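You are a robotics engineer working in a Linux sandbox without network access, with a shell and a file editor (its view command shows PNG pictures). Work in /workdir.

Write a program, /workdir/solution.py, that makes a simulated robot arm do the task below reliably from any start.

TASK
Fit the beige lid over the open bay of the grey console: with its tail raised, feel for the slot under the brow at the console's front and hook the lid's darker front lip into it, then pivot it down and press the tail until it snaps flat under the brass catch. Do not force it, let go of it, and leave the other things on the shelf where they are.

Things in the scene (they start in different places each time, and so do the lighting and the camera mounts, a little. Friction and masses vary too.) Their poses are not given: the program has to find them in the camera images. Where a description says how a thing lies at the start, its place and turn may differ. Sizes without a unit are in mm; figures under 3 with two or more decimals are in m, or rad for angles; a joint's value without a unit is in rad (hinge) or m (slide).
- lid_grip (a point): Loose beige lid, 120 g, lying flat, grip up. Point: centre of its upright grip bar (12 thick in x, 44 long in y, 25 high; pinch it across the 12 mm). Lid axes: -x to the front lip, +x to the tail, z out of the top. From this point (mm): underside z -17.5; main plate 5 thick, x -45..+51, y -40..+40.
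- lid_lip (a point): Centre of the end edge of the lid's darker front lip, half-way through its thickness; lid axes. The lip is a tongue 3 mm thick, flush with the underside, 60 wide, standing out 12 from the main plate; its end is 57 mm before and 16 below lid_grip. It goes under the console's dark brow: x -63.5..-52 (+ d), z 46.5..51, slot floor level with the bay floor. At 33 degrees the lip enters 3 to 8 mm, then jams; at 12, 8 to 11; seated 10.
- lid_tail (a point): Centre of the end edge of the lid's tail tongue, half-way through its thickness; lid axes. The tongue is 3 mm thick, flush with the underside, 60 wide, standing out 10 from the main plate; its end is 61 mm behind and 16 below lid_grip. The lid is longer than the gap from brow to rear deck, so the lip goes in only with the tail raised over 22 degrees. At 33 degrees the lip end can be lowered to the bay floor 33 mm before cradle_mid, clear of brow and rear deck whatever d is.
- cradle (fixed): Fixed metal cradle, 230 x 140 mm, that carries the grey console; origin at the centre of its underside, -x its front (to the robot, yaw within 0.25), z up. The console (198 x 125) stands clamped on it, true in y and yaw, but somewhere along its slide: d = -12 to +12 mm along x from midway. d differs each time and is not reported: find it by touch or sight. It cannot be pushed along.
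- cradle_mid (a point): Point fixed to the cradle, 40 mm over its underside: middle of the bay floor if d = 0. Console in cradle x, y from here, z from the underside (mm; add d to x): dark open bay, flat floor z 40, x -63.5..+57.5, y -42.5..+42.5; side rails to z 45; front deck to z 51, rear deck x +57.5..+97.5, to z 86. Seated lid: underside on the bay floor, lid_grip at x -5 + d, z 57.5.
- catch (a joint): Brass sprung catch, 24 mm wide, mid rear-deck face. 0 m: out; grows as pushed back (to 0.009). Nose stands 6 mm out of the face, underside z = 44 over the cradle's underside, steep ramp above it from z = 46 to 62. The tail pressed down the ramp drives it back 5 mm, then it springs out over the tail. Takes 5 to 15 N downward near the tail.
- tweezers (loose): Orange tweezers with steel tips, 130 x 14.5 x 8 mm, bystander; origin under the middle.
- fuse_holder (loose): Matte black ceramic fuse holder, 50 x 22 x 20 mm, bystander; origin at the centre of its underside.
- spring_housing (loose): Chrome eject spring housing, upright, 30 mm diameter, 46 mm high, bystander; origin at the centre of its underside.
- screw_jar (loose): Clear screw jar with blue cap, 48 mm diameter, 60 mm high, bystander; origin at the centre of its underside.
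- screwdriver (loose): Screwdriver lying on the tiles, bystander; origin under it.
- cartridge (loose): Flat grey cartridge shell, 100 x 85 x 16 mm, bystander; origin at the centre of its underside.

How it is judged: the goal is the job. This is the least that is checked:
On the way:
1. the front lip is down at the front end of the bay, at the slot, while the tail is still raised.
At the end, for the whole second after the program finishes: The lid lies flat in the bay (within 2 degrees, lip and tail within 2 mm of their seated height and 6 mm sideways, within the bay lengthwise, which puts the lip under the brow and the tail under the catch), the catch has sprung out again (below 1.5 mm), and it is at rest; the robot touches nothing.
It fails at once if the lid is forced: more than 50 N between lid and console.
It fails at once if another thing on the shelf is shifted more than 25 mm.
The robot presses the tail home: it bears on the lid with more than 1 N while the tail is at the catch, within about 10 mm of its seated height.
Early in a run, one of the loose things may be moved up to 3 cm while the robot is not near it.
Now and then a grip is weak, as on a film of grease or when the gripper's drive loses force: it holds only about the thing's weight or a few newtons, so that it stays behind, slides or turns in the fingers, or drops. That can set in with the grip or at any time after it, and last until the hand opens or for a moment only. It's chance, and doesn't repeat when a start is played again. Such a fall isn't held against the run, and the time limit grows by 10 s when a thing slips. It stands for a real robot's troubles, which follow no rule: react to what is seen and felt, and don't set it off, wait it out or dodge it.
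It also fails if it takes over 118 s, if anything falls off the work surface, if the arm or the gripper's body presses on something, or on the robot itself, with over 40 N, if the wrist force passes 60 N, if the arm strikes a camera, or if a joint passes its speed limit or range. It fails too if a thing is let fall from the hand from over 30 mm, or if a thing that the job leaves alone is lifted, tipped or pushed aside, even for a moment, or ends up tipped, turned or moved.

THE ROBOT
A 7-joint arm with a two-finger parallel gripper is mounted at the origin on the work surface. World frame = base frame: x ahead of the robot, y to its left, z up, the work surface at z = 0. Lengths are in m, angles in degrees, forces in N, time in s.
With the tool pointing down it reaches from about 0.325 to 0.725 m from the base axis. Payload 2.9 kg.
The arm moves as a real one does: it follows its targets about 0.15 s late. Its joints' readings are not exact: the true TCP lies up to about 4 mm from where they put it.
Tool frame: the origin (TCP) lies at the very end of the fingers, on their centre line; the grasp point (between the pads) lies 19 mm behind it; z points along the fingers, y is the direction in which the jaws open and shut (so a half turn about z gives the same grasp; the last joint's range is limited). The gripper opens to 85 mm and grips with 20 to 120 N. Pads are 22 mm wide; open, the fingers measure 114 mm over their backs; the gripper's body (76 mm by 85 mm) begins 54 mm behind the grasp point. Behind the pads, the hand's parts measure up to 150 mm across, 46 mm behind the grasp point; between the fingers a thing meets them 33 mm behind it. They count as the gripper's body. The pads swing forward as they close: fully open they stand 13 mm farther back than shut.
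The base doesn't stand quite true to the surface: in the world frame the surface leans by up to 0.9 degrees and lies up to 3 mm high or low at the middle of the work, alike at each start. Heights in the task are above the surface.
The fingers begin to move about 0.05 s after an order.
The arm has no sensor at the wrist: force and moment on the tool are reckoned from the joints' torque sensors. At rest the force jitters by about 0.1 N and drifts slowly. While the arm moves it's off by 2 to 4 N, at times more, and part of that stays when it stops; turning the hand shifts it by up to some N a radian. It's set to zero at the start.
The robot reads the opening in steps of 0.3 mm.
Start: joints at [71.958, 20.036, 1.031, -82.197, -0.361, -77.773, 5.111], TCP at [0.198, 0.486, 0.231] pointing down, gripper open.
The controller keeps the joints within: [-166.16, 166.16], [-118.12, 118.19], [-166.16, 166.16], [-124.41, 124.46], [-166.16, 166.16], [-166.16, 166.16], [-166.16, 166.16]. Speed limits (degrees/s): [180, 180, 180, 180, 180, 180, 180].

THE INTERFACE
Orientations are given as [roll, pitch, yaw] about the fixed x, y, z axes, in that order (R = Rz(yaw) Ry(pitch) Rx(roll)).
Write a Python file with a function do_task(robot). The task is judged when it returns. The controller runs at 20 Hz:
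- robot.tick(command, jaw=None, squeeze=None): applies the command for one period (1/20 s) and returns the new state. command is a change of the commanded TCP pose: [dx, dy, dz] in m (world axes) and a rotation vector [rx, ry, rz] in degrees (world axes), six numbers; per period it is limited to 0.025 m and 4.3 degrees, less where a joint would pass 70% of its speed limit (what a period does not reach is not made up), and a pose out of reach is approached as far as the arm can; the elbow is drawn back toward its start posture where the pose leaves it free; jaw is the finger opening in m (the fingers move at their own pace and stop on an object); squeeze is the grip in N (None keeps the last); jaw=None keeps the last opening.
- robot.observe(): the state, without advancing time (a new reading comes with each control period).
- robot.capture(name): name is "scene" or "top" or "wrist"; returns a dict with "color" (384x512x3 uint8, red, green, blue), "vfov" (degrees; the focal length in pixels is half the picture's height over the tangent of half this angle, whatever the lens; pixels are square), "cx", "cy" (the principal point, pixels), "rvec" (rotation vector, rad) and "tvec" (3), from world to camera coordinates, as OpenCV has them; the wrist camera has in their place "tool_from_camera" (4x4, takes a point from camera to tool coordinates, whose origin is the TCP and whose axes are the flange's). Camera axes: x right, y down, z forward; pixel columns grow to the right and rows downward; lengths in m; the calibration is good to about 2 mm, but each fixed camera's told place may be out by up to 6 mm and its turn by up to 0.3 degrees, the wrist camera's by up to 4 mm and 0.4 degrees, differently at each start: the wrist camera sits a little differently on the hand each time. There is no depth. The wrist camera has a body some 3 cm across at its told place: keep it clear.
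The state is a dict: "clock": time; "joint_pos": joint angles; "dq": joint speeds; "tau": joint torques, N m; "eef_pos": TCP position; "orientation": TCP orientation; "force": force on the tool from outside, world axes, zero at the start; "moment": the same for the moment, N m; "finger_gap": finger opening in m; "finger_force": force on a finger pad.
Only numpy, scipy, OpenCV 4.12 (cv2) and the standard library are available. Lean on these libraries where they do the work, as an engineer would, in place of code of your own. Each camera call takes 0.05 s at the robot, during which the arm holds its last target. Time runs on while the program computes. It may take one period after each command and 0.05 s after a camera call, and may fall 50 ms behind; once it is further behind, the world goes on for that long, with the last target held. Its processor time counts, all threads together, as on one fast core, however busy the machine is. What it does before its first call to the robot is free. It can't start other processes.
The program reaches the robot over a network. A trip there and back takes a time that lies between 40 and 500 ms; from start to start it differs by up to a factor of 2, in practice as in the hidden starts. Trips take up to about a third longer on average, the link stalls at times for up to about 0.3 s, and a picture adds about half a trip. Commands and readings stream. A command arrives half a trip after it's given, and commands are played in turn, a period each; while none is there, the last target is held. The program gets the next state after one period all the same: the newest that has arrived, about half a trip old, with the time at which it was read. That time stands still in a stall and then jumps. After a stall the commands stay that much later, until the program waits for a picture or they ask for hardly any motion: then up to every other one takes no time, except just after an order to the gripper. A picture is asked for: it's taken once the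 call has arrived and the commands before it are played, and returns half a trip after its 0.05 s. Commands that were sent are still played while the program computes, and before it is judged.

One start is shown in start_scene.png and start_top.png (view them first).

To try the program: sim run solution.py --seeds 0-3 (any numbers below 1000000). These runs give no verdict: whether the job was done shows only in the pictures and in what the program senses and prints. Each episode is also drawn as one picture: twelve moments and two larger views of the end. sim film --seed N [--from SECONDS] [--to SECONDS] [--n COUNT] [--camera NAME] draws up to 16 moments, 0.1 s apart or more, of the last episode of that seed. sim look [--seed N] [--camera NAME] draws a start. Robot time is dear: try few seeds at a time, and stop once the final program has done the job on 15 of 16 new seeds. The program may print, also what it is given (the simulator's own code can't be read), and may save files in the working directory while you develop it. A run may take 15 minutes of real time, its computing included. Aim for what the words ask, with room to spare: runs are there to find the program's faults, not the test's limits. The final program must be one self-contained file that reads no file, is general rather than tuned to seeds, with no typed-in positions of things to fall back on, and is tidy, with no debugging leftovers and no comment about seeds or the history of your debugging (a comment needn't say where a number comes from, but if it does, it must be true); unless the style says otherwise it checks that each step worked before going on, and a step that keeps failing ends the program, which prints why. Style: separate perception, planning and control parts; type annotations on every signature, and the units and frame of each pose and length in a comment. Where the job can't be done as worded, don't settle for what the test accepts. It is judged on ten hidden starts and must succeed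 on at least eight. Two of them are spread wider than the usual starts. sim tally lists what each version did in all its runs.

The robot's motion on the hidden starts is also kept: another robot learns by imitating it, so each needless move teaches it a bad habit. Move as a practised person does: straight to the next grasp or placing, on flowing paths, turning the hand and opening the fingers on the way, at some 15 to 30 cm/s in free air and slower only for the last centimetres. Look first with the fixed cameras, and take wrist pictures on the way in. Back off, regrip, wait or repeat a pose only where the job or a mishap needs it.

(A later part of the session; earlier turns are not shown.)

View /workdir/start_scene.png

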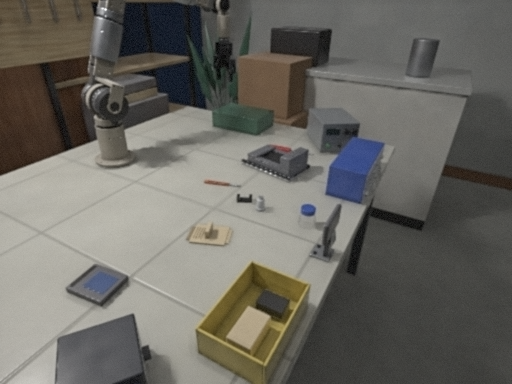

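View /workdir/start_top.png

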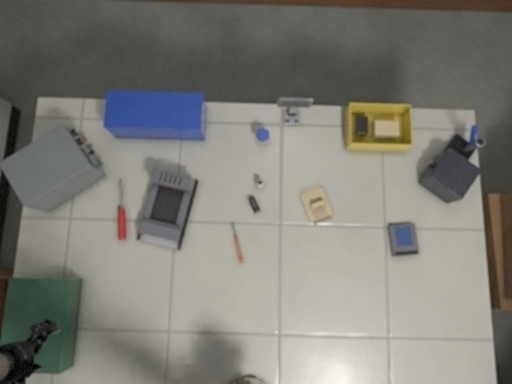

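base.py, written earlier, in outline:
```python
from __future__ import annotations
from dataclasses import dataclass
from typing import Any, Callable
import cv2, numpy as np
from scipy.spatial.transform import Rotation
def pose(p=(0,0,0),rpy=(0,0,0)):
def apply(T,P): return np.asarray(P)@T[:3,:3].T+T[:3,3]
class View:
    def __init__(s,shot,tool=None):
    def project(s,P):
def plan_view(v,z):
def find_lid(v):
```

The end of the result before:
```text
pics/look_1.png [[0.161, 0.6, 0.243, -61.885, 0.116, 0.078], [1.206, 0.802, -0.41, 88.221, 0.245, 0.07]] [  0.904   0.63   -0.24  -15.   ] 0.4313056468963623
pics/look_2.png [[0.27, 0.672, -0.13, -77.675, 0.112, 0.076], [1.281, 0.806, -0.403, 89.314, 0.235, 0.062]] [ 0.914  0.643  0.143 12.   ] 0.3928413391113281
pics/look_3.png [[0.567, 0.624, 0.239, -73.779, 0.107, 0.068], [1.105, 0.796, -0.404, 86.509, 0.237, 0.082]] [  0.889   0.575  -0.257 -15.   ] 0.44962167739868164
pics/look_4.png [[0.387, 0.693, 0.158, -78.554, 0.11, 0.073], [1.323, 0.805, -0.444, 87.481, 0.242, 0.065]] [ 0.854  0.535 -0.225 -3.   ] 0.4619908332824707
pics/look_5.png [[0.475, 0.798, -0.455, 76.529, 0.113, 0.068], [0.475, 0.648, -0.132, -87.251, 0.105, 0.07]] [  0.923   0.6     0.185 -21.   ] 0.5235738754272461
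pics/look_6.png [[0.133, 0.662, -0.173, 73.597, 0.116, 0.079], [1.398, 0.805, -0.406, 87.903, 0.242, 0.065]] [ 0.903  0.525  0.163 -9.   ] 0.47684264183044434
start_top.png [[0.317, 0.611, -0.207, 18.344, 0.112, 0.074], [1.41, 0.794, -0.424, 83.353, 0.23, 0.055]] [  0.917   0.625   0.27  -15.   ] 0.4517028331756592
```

```bash
cd /workdir; (cat base.py; cat <<'E'
import pickle
class Arm:
    def __init__(s,r):
        s.r=r;s.s=r.observe();s.cmd=s.meas();s.log=[];s.shots=[]
    def meas(s): return pose(s.s['eef_pos'],s.s['orientation'])
    def step(s,T,**k):
        d=np.r_[T[:3,3]-s.cmd[:3,3],np.degrees(Rotation.from_matrix(T[:3,:3]@s.cmd[:3,:3].T).as_rotvec())]
        s.s=s.r.tick(d,**k);s.cmd=T.copy();s.log.append((T.copy(),s.s))
    def move(s,T,v=0.2,w=50,**k):
        A=s.cmd.copy();rv=Rotation.from_matrix(T[:3,:3]@A[:3,:3].T).as_rotvec()
        n=int(max(np.linalg.norm(T[:3,3]-A[:3,3])/v,np.degrees(np.linalg.norm(rv))/w,0.3)*20*1.3)
        for i in range(1,n+1):
            u=i/n;u=u*u*(3-2*u);B=np.eye(4);B[:3,3]=A[:3,3]+u*(T[:3,3]-A[:3,3]);B[:3,:3]=Rotation.from_rotvec(rv*u).as_matrix()@A[:3,:3];s.step(B,**k)
    def wait(s,n,**k):
        for i in range(n): s.step(s.cmd,**k)
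    def shot(s,name):
        s.wait(8);c=s.r.capture('wrist');s.s=s.r.observe();s.shots.append((name,c,s.s,s.cmd.copy()))
        print(name,s.s['clock'],np.round((s.meas()-s.cmd)[:3,3]*1e3,2),s.s['force'].round(1),s.s['finger_gap'],s.s['finger_force'],s.s['joint_pos'].round())
def do_task(robot):
    a=Arm(robot);top=robot.capture('top');v=View(top)
    _,lx,ly,la,_,_=[l for l in find_lid(v) if np.hypot(l[1],l[2])<0.8][0];_,cx,cy,ca=find_console(v)
    if la>45: la-=180
    print(lx,ly,la,cx,cy,ca)
    L=pose((lx,ly,0),(0,0,la))@pose((-0.002,0,0));C=pose((cx,cy,0),(0,0,ca))
    G=pose((0,0,0),(180,0,90))
    a.move(L@pose((0,0,0.13))@G,jaw=0.05);a.shot('lid130')
    a.move(L@pose((0,0,0.07))@G);a.shot('lid70')
    a.move(L@pose((0,0,0.015))@G,v=0.1);a.shot('lid15')
    a.wait(20,jaw=0.0,squeeze=60);a.shot('closed')
    a.move(L@pose((0,0,0.16))@G);a.shot('lifted')
    H=pose((0.057,0,0.015))@G
    a.move(C@pose((-0.04,0,0.13),(0,-30,0))@H);a.shot('con130')
    a.move(C@pose((-0.035,0,0.075),(0,-33,0))@H);a.shot('con75')
    a.move(C@pose((-0.035,0,0.055),(0,-33,0))@H);a.shot('con55')
    z=0.055;f0=a.s['force'].copy()
    while z>0.025 and np.linalg.norm(a.s['force']-f0)<9:
        z-=0.0002;a.step(C@pose((-0.035,0,z),(0,-33,0))@H)
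    a.shot('touch');print(z)
    pickle.dump((top,a.shots,a.log,L,C),open(f'/workdir/d/e_{int(lx*1e3)}.pk','wb'))
E
) > ex.py; sim run ex.py --seeds 0-1; ls d pics
```

```text
seed 0: ran (29.37 s, 0.26 s of it while the program computed)
  peaks (forces smoothed over 0.04 s; joint_speed as a share of its limit): {'wrist_N': 14.91, 'joint_speed': 0.24}
  printed:
    0.5959925842285156 0.22084548950195315 -58.22260082607495 0.6425000000000001 -0.24999999999999994 -15
    lid130 5.1667 [ 0.61 -0.21 -0.6 ] [ 2.3 -2.1 -0.8] 0.050008 0.0 [ 26.  39.  -2. -68.   1. -73.  -8.]
    lid70 6.7167 [-0.1  -0.79  0.51] [ 3.1 -1.  -0.7] 0.050008 0.0 [ 25.  42.  -1. -72.   0. -66.  -8.]
    lid15 8.6417 [-0.32 -0.78 -0.23] [ 3.4 -1.3  0. ] 0.050008 0.0 [ 24.  45.   1. -75.  -1. -59.  -7.]
    closed 10.8583 [-0.34 -0.86 -0.53] [ 3.6 -1.5  7.6] 0.010528 63.79615902900696 [ 23.  45.   2. -76.  -2. -59.  -6.]
    lifted 12.9583 [-0.28 -0.75  0.03] [ 3.1 -0.9 -1.5] 0.010528 62.516688108444214 [ 22.  37.   4. -67.  -3. -76.  -6.]
    con130 17.2333 [0.5  1.48 0.12] [-0.3  0.  -1.9] 0.010528 62.55526900291443 [-21.  25.   3. -90.   0. -35. -93.]
    con75 18.775 [ 0.1  -0.83  0.62] [-0.8 -0.6 -2.4] 0.010528 62.54676103591919 [-20.  29.   2. -95.   2. -23. -95.]
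    con55 20.3583 [-0.83 -0.55 -0.39] [-0.2  0.9 -1.3] 0.010528 62.54311680793762 [-19.  30.   1. -96.   3. -20. -96.]
    touch 27.825 [ 2.12 -2.06  4.49] [-3.7  1.3 14. ] 0.010528 65.24602228892036 [ -18.   33.   -1.  -96.    8.  -18. -100.]
    0.03000000000000015
seed 1: ran (30.78 s, 0.21 s of it while the program computed)
  peaks (forces smoothed over 0.04 s; joint_speed as a share of its limit): {'wrist_N': 45.02, 'joint_speed': 0.23}
  printed:
    0.6714903259277344 -0.1299519348144531 -78.58276406407018 0.6425000000000001 0.14250000000000007 12
    lid130 6.8333 [ 0.73 -0.8  -1.07] [-4.8  0.6  0.2] 0.050008 0.0 [ -7.  46.  -1. -55.   1. -78. -19.]
    lid70 8.2833 [-0.11 -0.75  0.61] [-2.6 -0.3  1.1] 0.050008 0.0 [ -7.  48.   1. -61.  -1. -71. -18.]
    lid15 10.0667 [ 2.73 -3.89 10.62] [-13.5   6.4  43.9] 0.050008 21.789933443069458 [ -8.  51.   2. -63.  -3. -66. -17.]
    closed 12.1667 [  7.16 -25.78  14.08] [-4.5 -6.5 39.7] 0.000329 25.377565613016486 [-10.  51.   3. -63.  -5. -65. -16.]
    lifted 14.175 [-0.28 -0.62 -0.08] [-3.1  0.8 -0.9] 0.0 0.0 [-10.  44.   7. -55.  -5. -82. -16.]
    con130 17.725 [-1.18 -1.01  0.33] [-0.5  2.8  1.5] 0.0 0.0 [ 11.  21.   8. -99. -12. -32. -76.]
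    con75 19.175 [-0.05 -0.71  0.49] [0.3 1.  1.6] 0.0 0.0 [  17.   25.    1. -103.  -12.  -19.  -75.]
    con55 20.6167 [-1.31 -1.03 -0.78] [-0.2  0.8  1. ] 0.0 0.0 [  19.   27.   -2. -104.   -9.  -16.  -77.]
    touch 29.2667 [-0.27 -0.77  0.21] [0.6 1.8 1. ] 0.0 0.0 [  24.   32.   -9. -102.    4.  -14.  -88.]
    0.024800000000000183
seed 0 drawn, picture: /workdir/pics/film_4_0.png
seed 1 drawn, picture: /workdir/pics/film_4_1.png
2 run
d:
e_595.pk
e_671.pk
p0.pk
p1.pk

pics:
film_4_0.png
film_4_1.png
look_1.png
look_2.png
look_3.png
look_4.png
look_5.png
look_6.png
look_7.png
look_8.png
```

```bash
cd /workdir; cat > show.py <<'E'
import pickle,cv2,numpy as np,sys
top,shots,*_=pickle.load(open(sys.argv[1],'rb'))
ims=[]
for n,c,s,_ in shots:
    im=c['color'][...,::-1].copy();cv2.putText(im,n,(5,20),0,0.6,(0,0,255),2);ims.append(im)
while len(ims)%3: ims.append(ims[0]*0)
cv2.imwrite(sys.argv[2],np.vstack([np.hstack(ims[i:i+3]) for i in range(0,len(ims),3)]))
E
python3 show.py d/e_595.pk m.png; python3 show.py d/e_671.pk m2.png
```

View /workdir/m.png

View /workdir/m2.png

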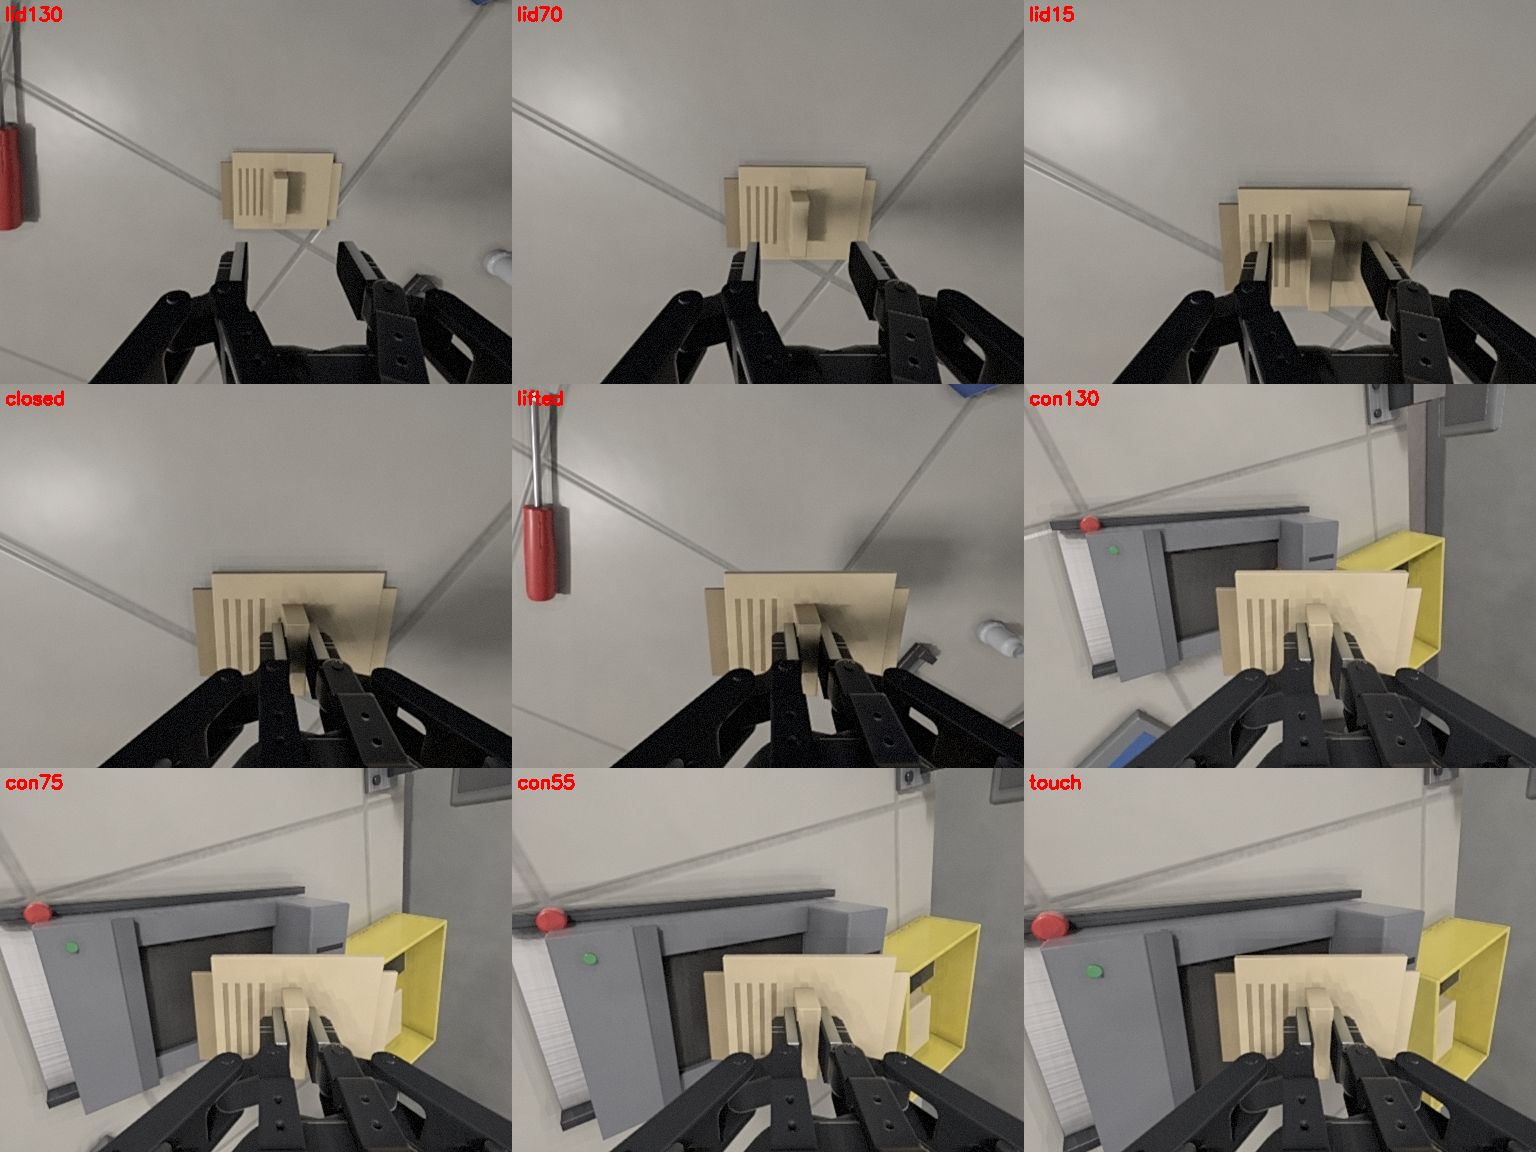

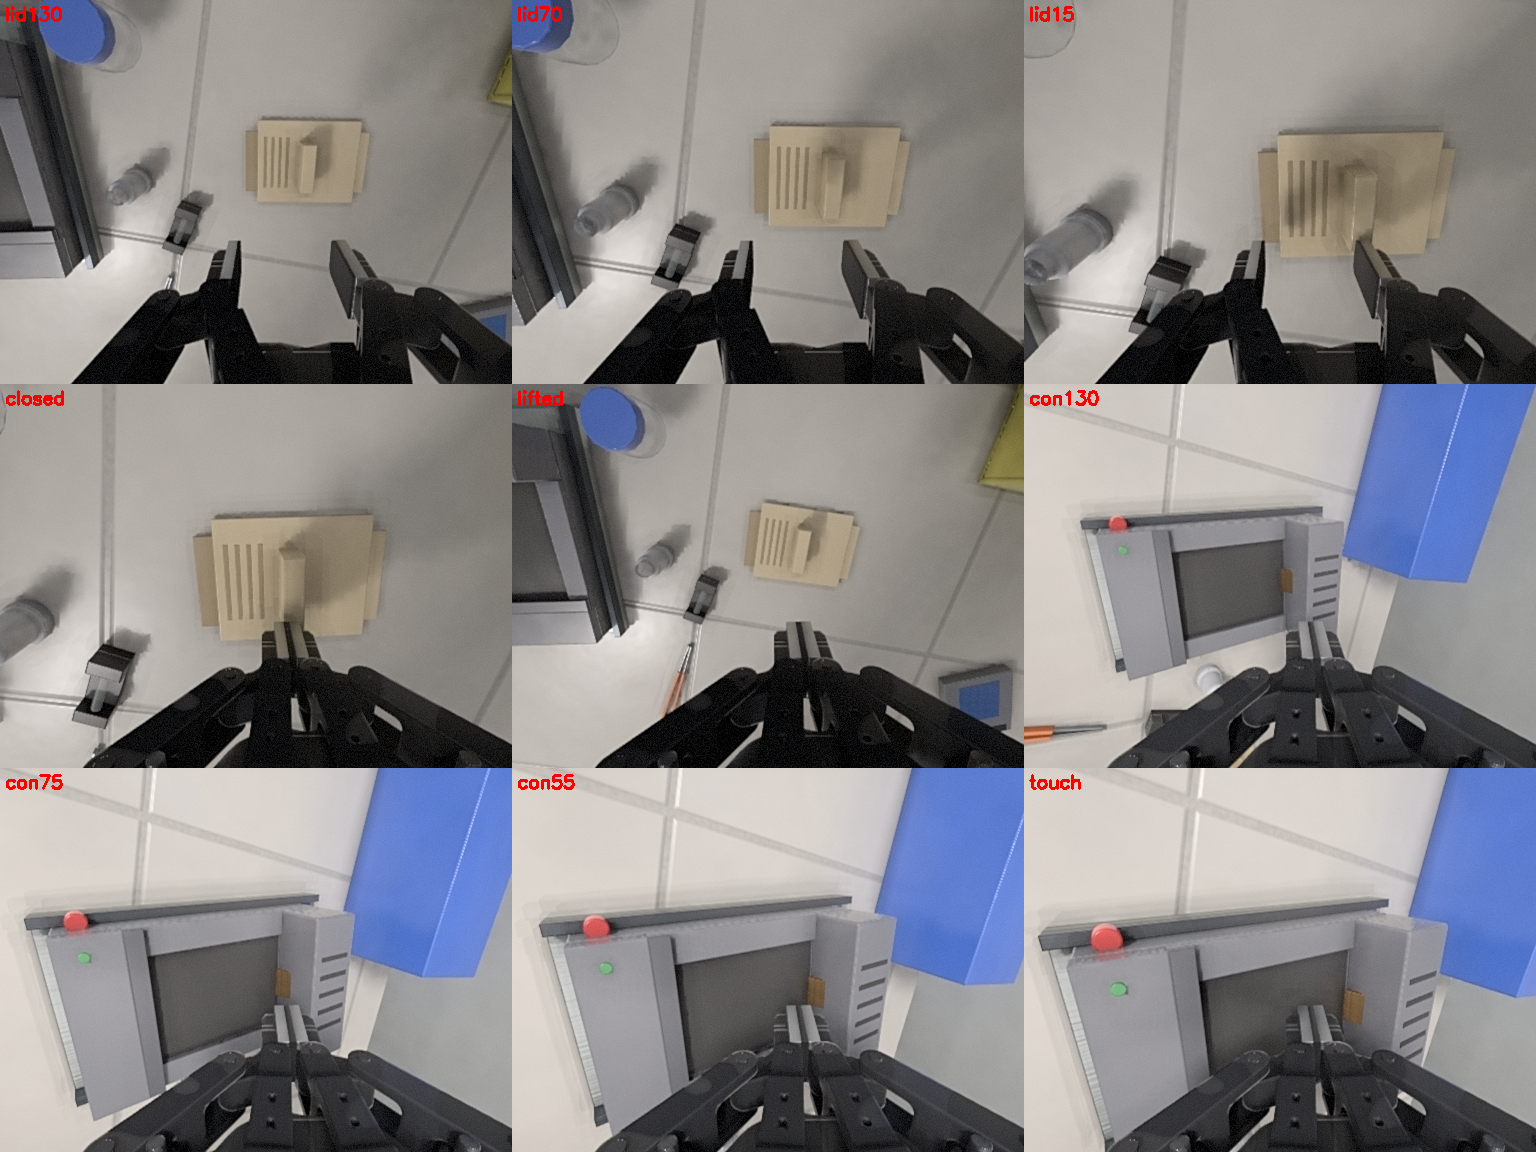

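```bash
cd /workdir; python3 -c "
import pickle,cv2,numpy as np
a=pickle.load(open('d/e_595.pk','rb'))[1];b=pickle.load(open('d/e_671.pk','rb'))[1]
z=lambda s,r,k:cv2.resize(s[1]['color'][r[0]:r[1],r[2]:r[3],::-1],None,fx=k,fy=k,interpolation=cv2.INTER_CUBIC)
cv2.imwrite('m.png',np.vstack([z(a[6],(100,350,10,410),3.5),z(b[5],(100,310,30,430),3.5)]))
cv2.imwrite('m2.png',np.vstack([z(a[4],(170,320,180,410),6),z(b[1],(110,240,200,430),6)]))
"
```

View /workdir/m.png

View /workdir/m2.png

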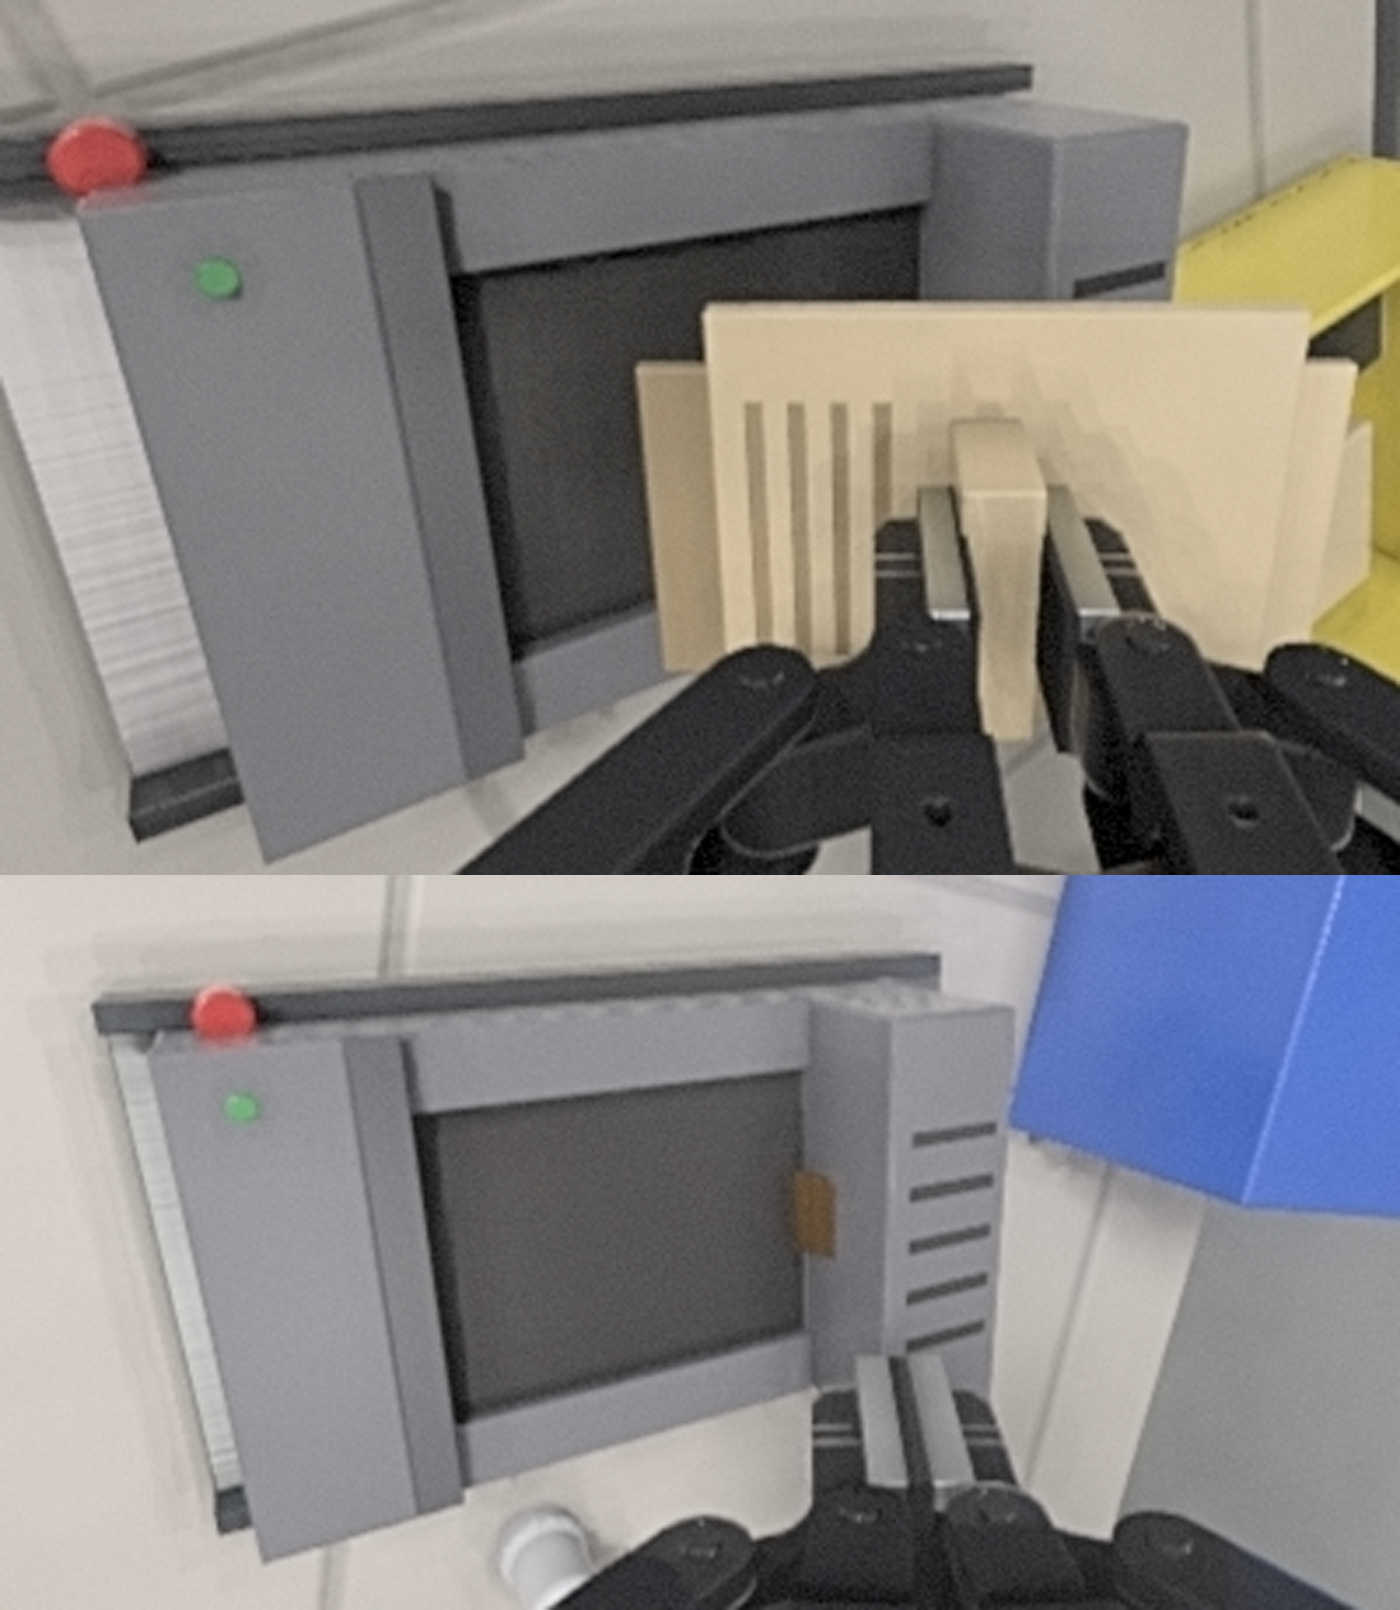

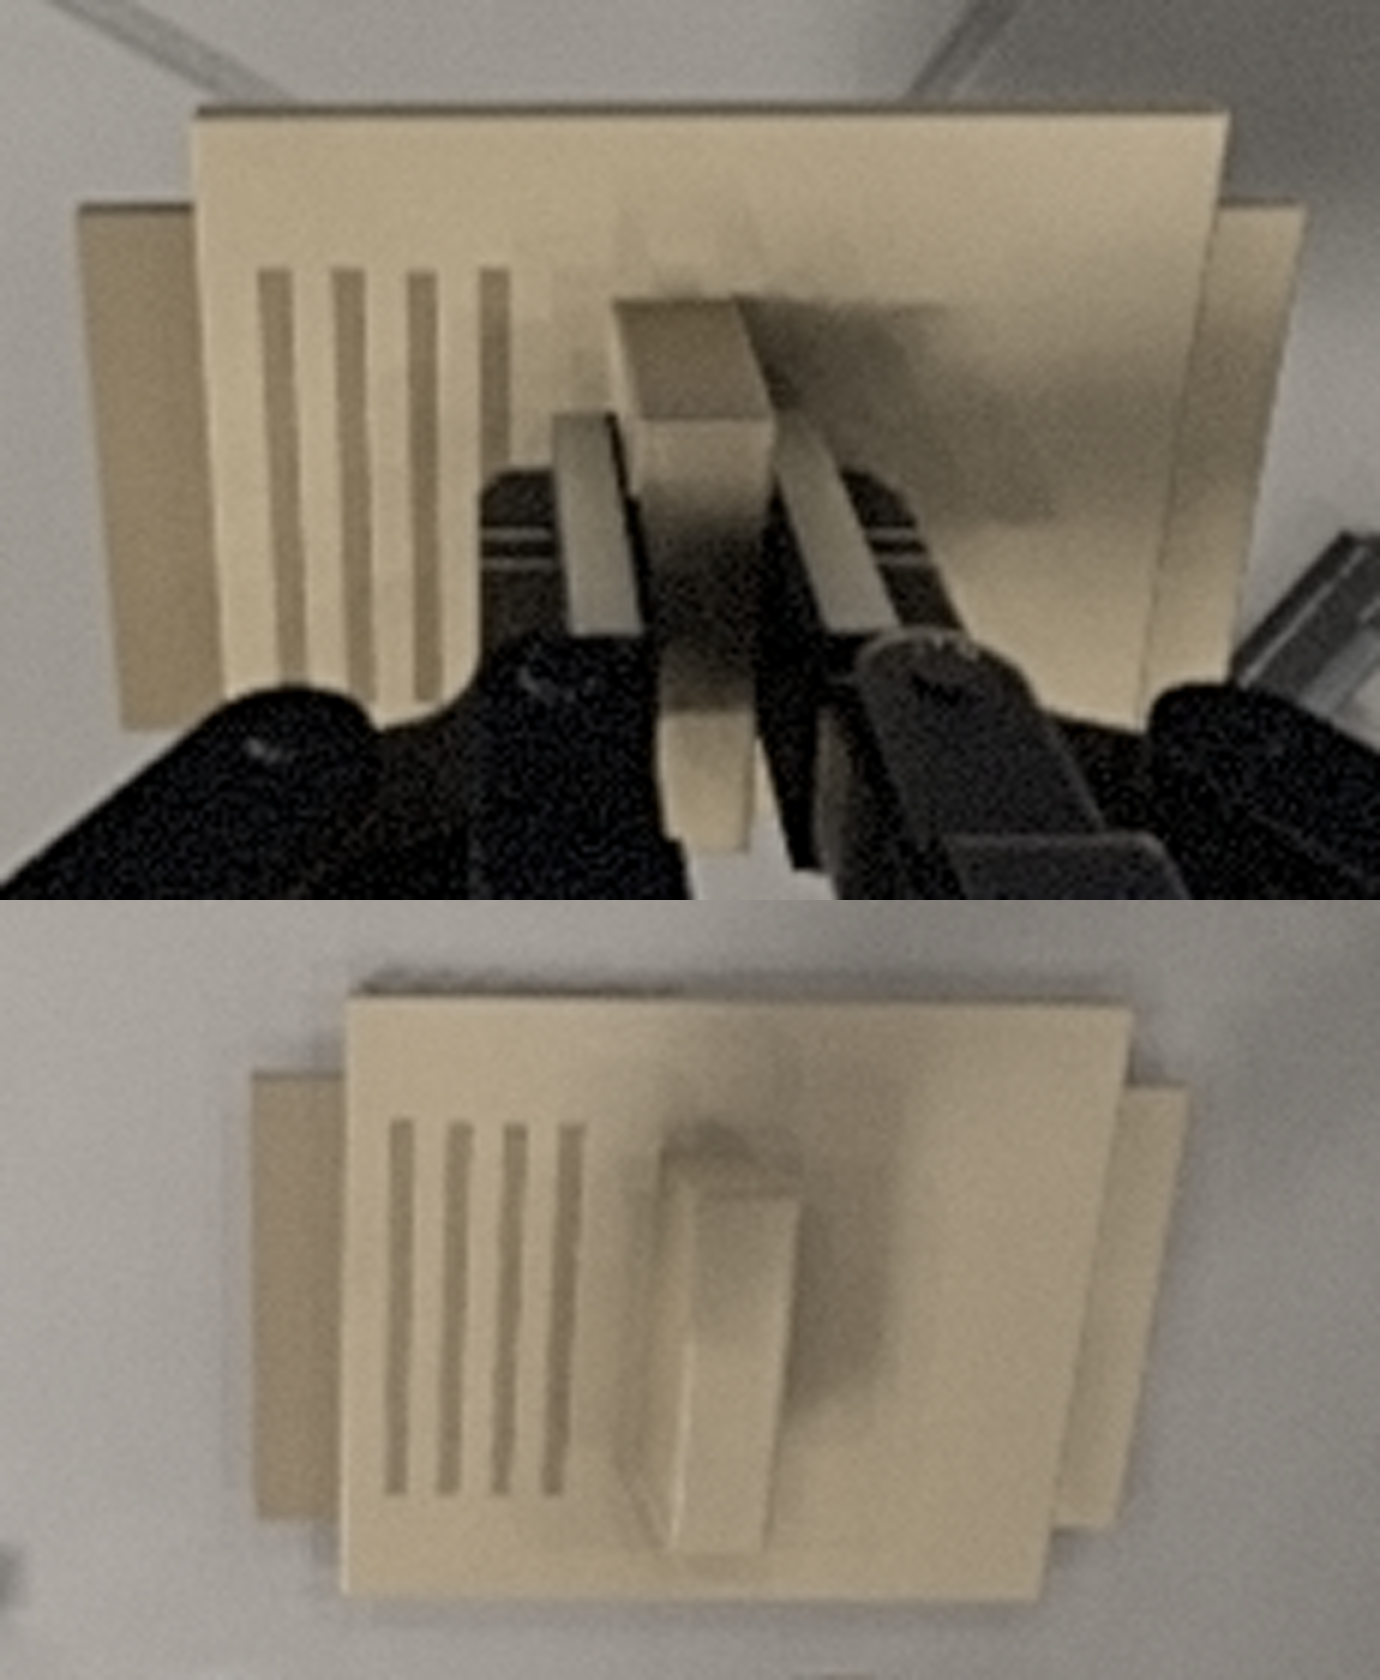

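```bash
cd /workdir; cat > t2.py <<'E'
from base import *
import pickle
np.set_printoptions(suppress=True,linewidth=200,precision=2)
top,shots,log,L,C=pickle.load(open('d/e_595.pk','rb'))
for i,(T,s) in enumerate(log):
    if i%6 and not 160<i<185: continue
    M=pose(s['eef_pos'],s['orientation'])
    print(i,round(s['clock'],2),T[:3,3]*1e3,(M-T)[:3,3]*1e3,np.degrees(Rotation.from_matrix(M[:3,:3]@T[:3,:3].T).as_rotvec()),s['force'],s['moment'],round(s['finger_gap']*1e3,1),round(s['finger_force']))
# straightness
def line(im,p,q,sgn=-1):
    g=cv2.GaussianBlur(im.astype(np.float32).mean(2),(0,0),1.5);p=np.array(p,float);q=np.array(q,float)
    t=np.linspace(0,1,13);d=(q-p)/np.linalg.norm(q-p);n=np.array([-d[1],d[0]]);o=np.arange(-9,9.1,.1);r=[]
    for u in t:
        P=p+u*(q-p)+o[:,None,None]*n+np.arange(-5,6)[None,:,None]*d
        pr=cv2.remap(g,P[...,0].astype('f'),P[...,1].astype('f'),cv2.INTER_CUBIC).mean(1);w=np.clip(np.median(pr)-pr,0,None)**2;r.append((w@o)/w.sum())
    r=np.array(r);print(r-np.polyval(np.polyfit(t,r,1),t))
line(shots[7][1]['color'],(10,105),(340,18))
line(top['color'],(30,331),(470,331))
line(cv2.imread('pics/look_7.png'),(10,262),(500,74))
E
python3 t2.py
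```

```text
0 0.86 [198.05 486.92 230.94] [-0.23  0.23  0.17] [ 0.01 -0.01  0.02] [ 0.17 -0.65  0.1 ] [-0.07 -0.02  0.01] 85.5 0
6 1.16 [211.37 478.04 227.55] [-13.58   9.13   3.55] [ 0.02 -0.01  1.24] [ 0.16 -0.61 -0.1 ] [-0.08 -0.04  0.01] 85.5 0
12 1.47 [241.51 457.97 219.89] [-43.67  29.2   11.23] [ 0.03 -0.    3.96] [ 0.32 -0.25  0.13] [-0.05 -0.05 -0.  ] 72.1 0
18 1.76 [284.34 429.44 209.  ] [-79.12  53.43  21.75] [ 0.12 -0.27  7.54] [-0.83  0.93 -1.02] [ 0.11 -0.   -0.04] 50.0 0
24 2.06 [335.75 395.19 195.92] [-100.47   66.77   26.3 ] [-0.08 -0.15  9.32] [ 0.11  0.92 -1.37] [ 0.08 -0.07 -0.02] 50.0 0
30 2.37 [391.62 357.98 181.71] [-114.07   75.66   32.22] [ 0.17 -0.22 10.48] [-0.43 -0.26 -1.49] [-0.12 -0.03  0.02] 50.0 0
36 2.67 [447.83 320.54 167.42] [-120.32   79.79   32.92] [ 0.08 -0.16 11.03] [ 1.    0.37 -0.52] [ 0.03 -0.19 -0.03] 50.0 0
42 2.96 [500.27 285.61 154.08] [-121.4    76.35   29.63] [-0.25  0.18 10.9 ] [1.81 0.04 0.06] [-0.   -0.29 -0.07] 50.0 0
48 3.26 [544.81 255.93 142.75] [-109.99   68.74   26.73] [-0.24  0.21  9.82] [ 1.96 -0.34  0.02] [-0.07 -0.32 -0.06] 50.0 0
54 3.56 [577.35 234.26 134.47] [-88.82  54.28  21.62] [-0.26  0.16  7.84] [ 1.43 -0.48 -0.67] [-0.09 -0.26 -0.05] 50.0 0
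60 3.85 [593.76 223.33 130.3 ] [-57.88  32.25  14.55] [-0.21 -0.04  4.85] [ 2.07 -1.82 -0.14] [-0.31 -0.34 -0.05] 50.0 0
66 4.16 [594.94 222.55 130.  ] [-23.41  13.29   5.88] [-0.02  0.06  2.03] [ 2.82 -0.72 -0.21] [-0.07 -0.47 -0.11] 50.0 0
72 5.27 [594.94 222.55 118.1 ] [ 0.65 -0.27 11.29] [-0.15  0.04  0.13] [ 3.07 -1.64 -0.55] [-0.32 -0.46 -0.07] 50.0 0
78 5.57 [594.94 222.55  70.  ] [-0.33 -0.64 59.56] [-0.18  0.09  0.14] [ 2.57 -1.85 -1.  ] [-0.33 -0.47 -0.09] 50.0 0
84 5.86 [594.94 222.55  70.  ] [ 0.21  0.19 55.35] [-0.01 -0.29  0.19] [ 2.75 -1.21  0.46] [-0.25 -0.48 -0.12] 50.0 0
90 6.97 [594.94 222.55  53.97] [-0.16 -0.75 16.32] [-0.13  0.01  0.12] [ 2.93 -0.92 -0.72] [-0.16 -0.52 -0.13] 50.0 0
96 7.28 [594.94 222.55  21.49] [-0.21 -0.72 48.77] [-0.14  0.01  0.13] [ 3.3  -0.62 -0.85] [-0.14 -0.55 -0.14] 50.0 0
102 7.58 [594.94 222.55  15.  ] [-0.13 -0.67 41.75] [-0.13  0.    0.13] [ 3.81 -0.74 -0.53] [-0.16 -0.65 -0.17] 50.0 0
108 8.7 [594.94 222.55  15.  ] [-0.32 -0.77 -0.24] [-0.15  0.05  0.13] [ 3.64 -1.2   0.  ] [-0.21 -0.59 -0.14] 50.0 0
114 8.99 [594.94 222.55  15.  ] [-0.31 -0.78 -0.23] [-0.15  0.05  0.13] [ 3.5  -1.19  0.14] [-0.21 -0.6  -0.13] 50.0 0
120 9.28 [594.94 222.55  15.  ] [-0.44 -0.69 -0.34] [-0.14  0.07  0.11] [ 3.37 -1.    0.16] [-0.19 -0.58 -0.14] 37.8 0
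126 9.6 [594.94 222.55  15.  ] [-0.33 -0.8  -0.48] [-0.19  0.1  -0.01] [ 3.48 -1.39  5.11] [-0.18 -0.51 -0.14] 10.5 63
132 9.89 [594.94 222.55  15.  ] [-0.35 -0.83 -0.52] [-0.21  0.12  0.  ] [ 3.32 -1.59  7.49] [-0.14 -0.55 -0.17] 10.5 64
138 11.01 [594.94 222.55  25.74] [ -0.34  -0.84 -11.27] [-0.21  0.12 -0.  ] [ 3.54 -1.43  7.45] [-0.15 -0.56 -0.17] 10.5 64
144 11.31 [594.94 222.55  87.5 ] [ -0.35  -0.83 -73.03] [-0.21  0.12 -0.  ] [ 3.43 -1.4   7.3 ] [-0.14 -0.53 -0.18] 10.5 64
150 11.6 [594.94 222.55 149.26] [  -1.89   -1.2  -130.95] [-0.21  0.29  0.01] [ 3.41 -1.51 -1.99] [-0.25 -0.6  -0.12] 10.5 63
156 11.91 [594.94 222.55 160.  ] [ -1.9   -1.41 -87.93] [-0.25  0.26  0.09] [ 4.08 -1.49 -2.28] [-0.27 -0.73 -0.18] 10.5 63
161 12.16 [594.94 222.55 160.  ] [ -1.2   -1.13 -32.1 ] [-0.21  0.14  0.12] [ 3.17 -1.26 -1.56] [-0.28 -0.57 -0.12] 10.5 63
162 13.03 [594.98 222.17 160.01] [-0.33 -0.34  0.09] [-0.13  0.05  0.09] [ 2.93 -1.07 -1.68] [-0.17 -0.5  -0.12] 10.5 63
163 13.07 [595.1  221.05 160.04] [-0.42  0.76  0.1 ] [-0.08  0.1  -0.01] [ 3.19 -0.83 -1.56] [-0.15 -0.51 -0.12] 10.5 63
164 13.11 [595.29 219.23 160.08] [-0.61  2.63  0.07] [-0.01  0.19 -0.17] [ 3.07 -0.82 -1.7 ] [-0.16 -0.51 -0.13] 10.5 63
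165 13.17 [595.55 216.71 160.14] [-0.84  5.12  0.04] [ 0.09  0.32 -0.39] [ 2.95 -0.69 -1.44] [-0.16 -0.5  -0.12] 10.5 63
166 13.22 [595.88 213.53 160.22] [-1.14  8.29  0.01] [ 0.21  0.48 -0.68] [ 2.84 -1.13 -1.53] [-0.16 -0.51 -0.12] 10.5 63
167 13.27 [596.28 209.72 160.31] [-1.54 12.12 -0.06] [ 0.36  0.68 -1.02] [ 2.97 -0.9  -1.63] [-0.16 -0.5  -0.12] 10.5 63
168 13.32 [596.74 205.29 160.42] [-2.01 16.53 -0.19] [ 0.53  0.91 -1.42] [ 3.13 -1.15 -1.61] [-0.17 -0.52 -0.11] 10.5 63
169 13.37 [597.26 200.27 160.54] [-2.53 21.53 -0.29] [ 0.72  1.17 -1.87] [ 2.84 -0.88 -1.49] [-0.17 -0.51 -0.12] 10.5 63
170 13.42 [597.85 194.69 160.68] [-3.11 27.14 -0.43] [ 0.94  1.46 -2.36] [ 2.84 -0.93 -1.59] [-0.17 -0.49 -0.11] 10.5 63
171 13.47 [598.48 188.58 160.83] [-3.75 33.26 -0.55] [ 1.18  1.78 -2.91] [ 2.96 -0.77 -1.76] [-0.16 -0.49 -0.12] 10.5 63
172 13.52 [599.18 181.95 160.99] [-4.42 39.87 -0.74] [ 1.43  2.12 -3.5 ] [ 2.95 -0.81 -1.42] [-0.15 -0.49 -0.11] 10.5 63
173 13.57 [599.92 174.83 161.16] [-5.19 47.05 -0.84] [ 1.72  2.49 -4.13] [ 2.95 -1.   -1.82] [-0.15 -0.5  -0.11] 10.5 63
174 13.62 [600.71 167.25 161.34] [-5.88 54.42 -0.81] [ 2.02  2.87 -4.83] [ 2.95 -0.86 -1.72] [-0.17 -0.5  -0.11] 10.5 63
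175 13.66 [601.55 159.23 161.54] [-6.37 61.76 -0.51] [ 2.28  3.22 -5.47] [ 3.03 -1.31 -1.91] [-0.23 -0.49 -0.1 ] 10.5 63
176 13.72 [602.43 150.8  161.74] [-6.6  68.97  0.41] [ 2.58  3.53 -6.05] [ 2.58 -1.26 -1.68] [-0.22 -0.5  -0.13] 10.5 63
177 13.77 [603.35 141.99 161.96] [-6.69 76.4   0.92] [ 2.92  3.78 -6.64] [ 3.71 -0.86 -1.54] [-0.22 -0.63 -0.14] 10.5 63
178 13.82 [604.3  132.81 162.18] [-7.66 83.25  0.38] [ 3.19  4.14 -7.13] [ 3.28 -0.75 -1.65] [-0.16 -0.55 -0.12] 10.5 63
179 13.86 [605.3  123.29 162.41] [-8.77 91.03 -0.21] [ 3.49  4.57 -7.75] [ 2.94 -0.83 -1.23] [-0.11 -0.52 -0.13] 10.5 63
180 13.91 [606.32 113.46 162.65] [-9.83 97.67 -0.89] [ 3.74  4.95 -8.25] [ 2.55  0.01 -1.06] [-0.02 -0.42 -0.1 ] 10.5 62
181 13.97 [607.38 103.34 162.9 ] [-10.54 102.42  -1.37] [ 3.9   5.23 -8.71] [ 1.58 -0.23 -1.15] [-0.02 -0.28 -0.06] 10.5 62
182 14.02 [608.46  92.96 163.15] [-11.09 107.22  -1.68] [ 4.07  5.52 -9.24] [ 2.61 -0.37 -1.8 ] [-0.07 -0.44 -0.11] 10.5 62
183 14.07 [609.57  82.34 163.41] [-11.58 111.89  -1.87] [ 4.24  5.79 -9.77] [ 2.27 -0.44 -1.65] [-0.08 -0.37 -0.08] 10.5 62
184 14.12 [610.7   71.51 163.67] [-12.1  116.69  -2.09] [  4.43   6.05 -10.24] [ 2.5  -0.74 -1.43] [-0.09 -0.36 -0.09] 10.5 62
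186 14.22 [613.02  49.31 164.21] [-12.95 124.35  -2.37] [  4.73   6.46 -10.94] [ 1.95 -0.16 -1.24] [-0.03 -0.29 -0.06] 10.5 62
192 14.52 [620.23 -19.78 165.89] [-15.82 143.43  -2.65] [  5.4    7.62 -12.68] [ 1.68 -1.04 -1.31] [-0.13 -0.26 -0.05] 10.5 62
198 14.82 [627.39 -88.43 167.55] [-16.23 147.91  -2.71] [  5.59   7.85 -13.08] [ 2.04 -0.48 -1.53] [-0.02 -0.21 -0.05] 10.5 63
204 15.12 [ 633.94 -151.23  169.08] [-15.83 144.32  -2.53] [  5.48   7.65 -12.8 ] [ 0.54 -0.05 -1.3 ] [ 0.1   0.12 -0.  ] 10.5 63
210 15.42 [ 639.32 -202.77  170.33] [-14.03 126.22  -1.94] [  4.65   6.75 -11.23] [-0.26 -0.01 -2.21] [0.12 0.28 0.01] 10.5 63
216 15.72 [ 642.96 -237.65  171.18] [-12.05  91.62  -0.8 ] [ 3.21  5.19 -8.69] [ 1.63  0.85 -1.99] [0.31 0.07 0.02] 10.5 63
222 16.02 [ 644.3  -250.48  171.49] [-8.7  52.68  1.24] [ 1.67  3.1  -5.14] [-0.39  0.79 -2.09] [0.29 0.49 0.03] 10.5 63
228 16.31 [ 644.3  -250.48  171.49] [-8.14 15.96  2.3 ] [ 0.22  1.3  -1.81] [-1.43 -0.07 -1.91] [0.18 0.69 0.02] 10.5 63
234 17.43 [ 645.92 -250.92  139.43] [-1.12  1.44 32.31] [0.31 1.68 0.22] [-0.35 -0.14 -2.3 ] [0.1  0.55 0.  ] 10.5 63
240 17.73 [ 646.98 -251.2   118.62] [-2.66  0.5  53.07] [0.62 2.82 0.11] [-0.89 -0.06 -3.06] [0.09 0.66 0.  ] 10.5 63
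246 18.83 [ 646.98 -251.2   117.52] [ 0.04 -0.79  1.64] [-0.17 -0.1   0.06] [-0.75 -0.46 -2.21] [ 0.04  0.66 -0.01] 10.5 63
252 19.13 [ 646.98 -251.2    98.62] [-0.11 -0.67 20.3 ] [-0.16 -0.08  0.07] [-0.18 -0.7  -2.31] [ 0.01  0.62 -0.03] 10.5 63
258 19.44 [ 646.98 -251.2    98.62] [ 0.13 -0.69 19.12] [-0.18 -0.13  0.07] [-0.3  -0.56 -1.96] [ 0.    0.58 -0.03] 10.5 63
264 20.55 [ 646.98 -251.2    97.82] [-0.8  -0.53  0.42] [-0.14 -0.01  0.06] [-0.2   0.65 -1.43] [0.26 0.52 0.04] 10.5 63
270 20.84 [ 646.98 -251.2    96.62] [-0.8  -0.52  1.62] [-0.14 -0.01  0.06] [ 0.03  0.53 -1.3 ] [0.24 0.5  0.04] 10.5 63
276 21.16 [ 646.98 -251.2    95.42] [-1.22 -0.37  1.78] [-0.11  0.06  0.06] [-0.13  0.54 -1.31] [0.24 0.51 0.04] 10.5 63
282 21.45 [ 646.98 -251.2    94.22] [-0.39 -0.63  2.69] [-0.15 -0.04  0.06] [-0.15  1.05 -1.07] [0.31 0.55 0.07] 10.5 63
288 21.76 [ 646.98 -251.2    93.02] [-0.21 -0.68  2.83] [-0.16 -0.07  0.06] [-0.27  1.31 -1.38] [0.34 0.52 0.08] 10.5 63
294 22.05 [ 646.98 -251.2    91.82] [-0.22 -0.71  2.85] [-0.16 -0.07  0.06] [-0.41  1.25 -1.12] [0.34 0.55 0.08] 10.5 63
300 22.36 [ 646.98 -251.2    90.62] [-0.18 -0.72  2.89] [-0.16 -0.08  0.06] [-0.39  1.46 -1.18] [0.36 0.55 0.09] 10.5 63
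306 22.65 [ 646.98 -251.2    89.42] [-0.17 -0.7   2.89] [-0.16 -0.07  0.06] [-0.25  1.03 -1.48] [0.33 0.54 0.07] 10.5 63
312 22.95 [ 646.98 -251.2    88.22] [-0.2  -0.72  2.89] [-0.16 -0.07  0.06] [-0.09  1.34 -1.55] [0.36 0.52 0.09] 10.5 63
318 23.25 [ 646.98 -251.2    87.02] [-0.18 -0.72  2.9 ] [-0.16 -0.07  0.06] [-0.27  1.06 -1.54] [0.31 0.58 0.06] 10.5 63
324 23.55 [ 646.98 -251.2    85.82] [-0.1  -0.73  2.97] [-0.16 -0.08  0.06] [-0.29  1.07 -1.34] [0.3  0.56 0.07] 10.5 63
330 23.85 [ 646.98 -251.2    84.62] [-0.04 -0.79  3.04] [-0.17 -0.09  0.06] [-0.37  0.72 -1.79] [0.24 0.57 0.03] 10.5 63
336 24.15 [ 646.98 -251.2    83.42] [ 0.08 -0.82  3.15] [-0.17 -0.1   0.06] [-0.14  0.59 -1.84] [0.24 0.56 0.06] 10.5 63
342 24.46 [ 646.98 -251.2    82.22] [ 0.2  -0.83  3.23] [-0.17 -0.12  0.06] [-0.23  0.11 -1.97] [0.17 0.57 0.01] 10.5 63
348 24.75 [ 646.98 -251.2    81.02] [ 0.35 -0.9   3.42] [-0.18 -0.13  0.06] [-0.74  0.61 -1.78] [0.24 0.63 0.04] 10.5 63
354 25.05 [ 646.98 -251.2    79.82] [ 0.47 -0.98  3.55] [-0.19 -0.15  0.06] [-0.43  0.44 -1.87] [0.21 0.63 0.04] 10.5 63
360 25.34 [ 646.98 -251.2    78.62] [ 0.67 -0.99  3.75] [-0.19 -0.17  0.06] [-0.71  0.77 -2.08] [0.25 0.66 0.04] 10.5 63
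366 25.65 [ 646.98 -251.2    77.42] [ 0.02 -0.79  3.07] [-0.16 -0.1   0.06] [-0.55  0.33 -1.61] [0.2  0.62 0.03] 10.5 63
372 25.95 [ 646.98 -251.2    76.22] [-0.14 -0.73  2.94] [-0.16 -0.08  0.06] [-0.65  0.39 -1.15] [0.17 0.61 0.03] 10.5 62
378 26.26 [ 646.98 -251.2    75.02] [ 0.26 -0.98  3.64] [-0.42 -0.1   0.4 ] [-1.43  0.49  2.46] [0.14 0.56 0.03] 10.5 63
384 26.55 [ 646.98 -251.2    73.82] [ 0.83 -1.38  4.64] [-0.34 -0.24  0.18] [-2.52  0.34  6.81] [0.07 0.49 0.01] 10.5 64
390 26.86 [ 646.98 -251.2    73.62] [ 1.36 -1.66  4.63] [-0.36 -0.35  0.13] [-3.61  0.84 10.39] [0.02 0.49 0.01] 10.5 64
[-8.29  3.85 -8.06  1.97  4.09  5.58  4.78  5.03 -2.73  3.84 -4.21  2.27 -8.11]
[ 4.93 -1.72 -1.03 -1.08 -1.59 -0.87 -0.64 -0.16  0.31  0.27  0.3   0.54  0.73]
[ 2.88  2.95  3.09  3.53  3.37 -7.83 -7.24 -6.4  -6.19 -5.64  4.95  5.33  7.2 ]
```

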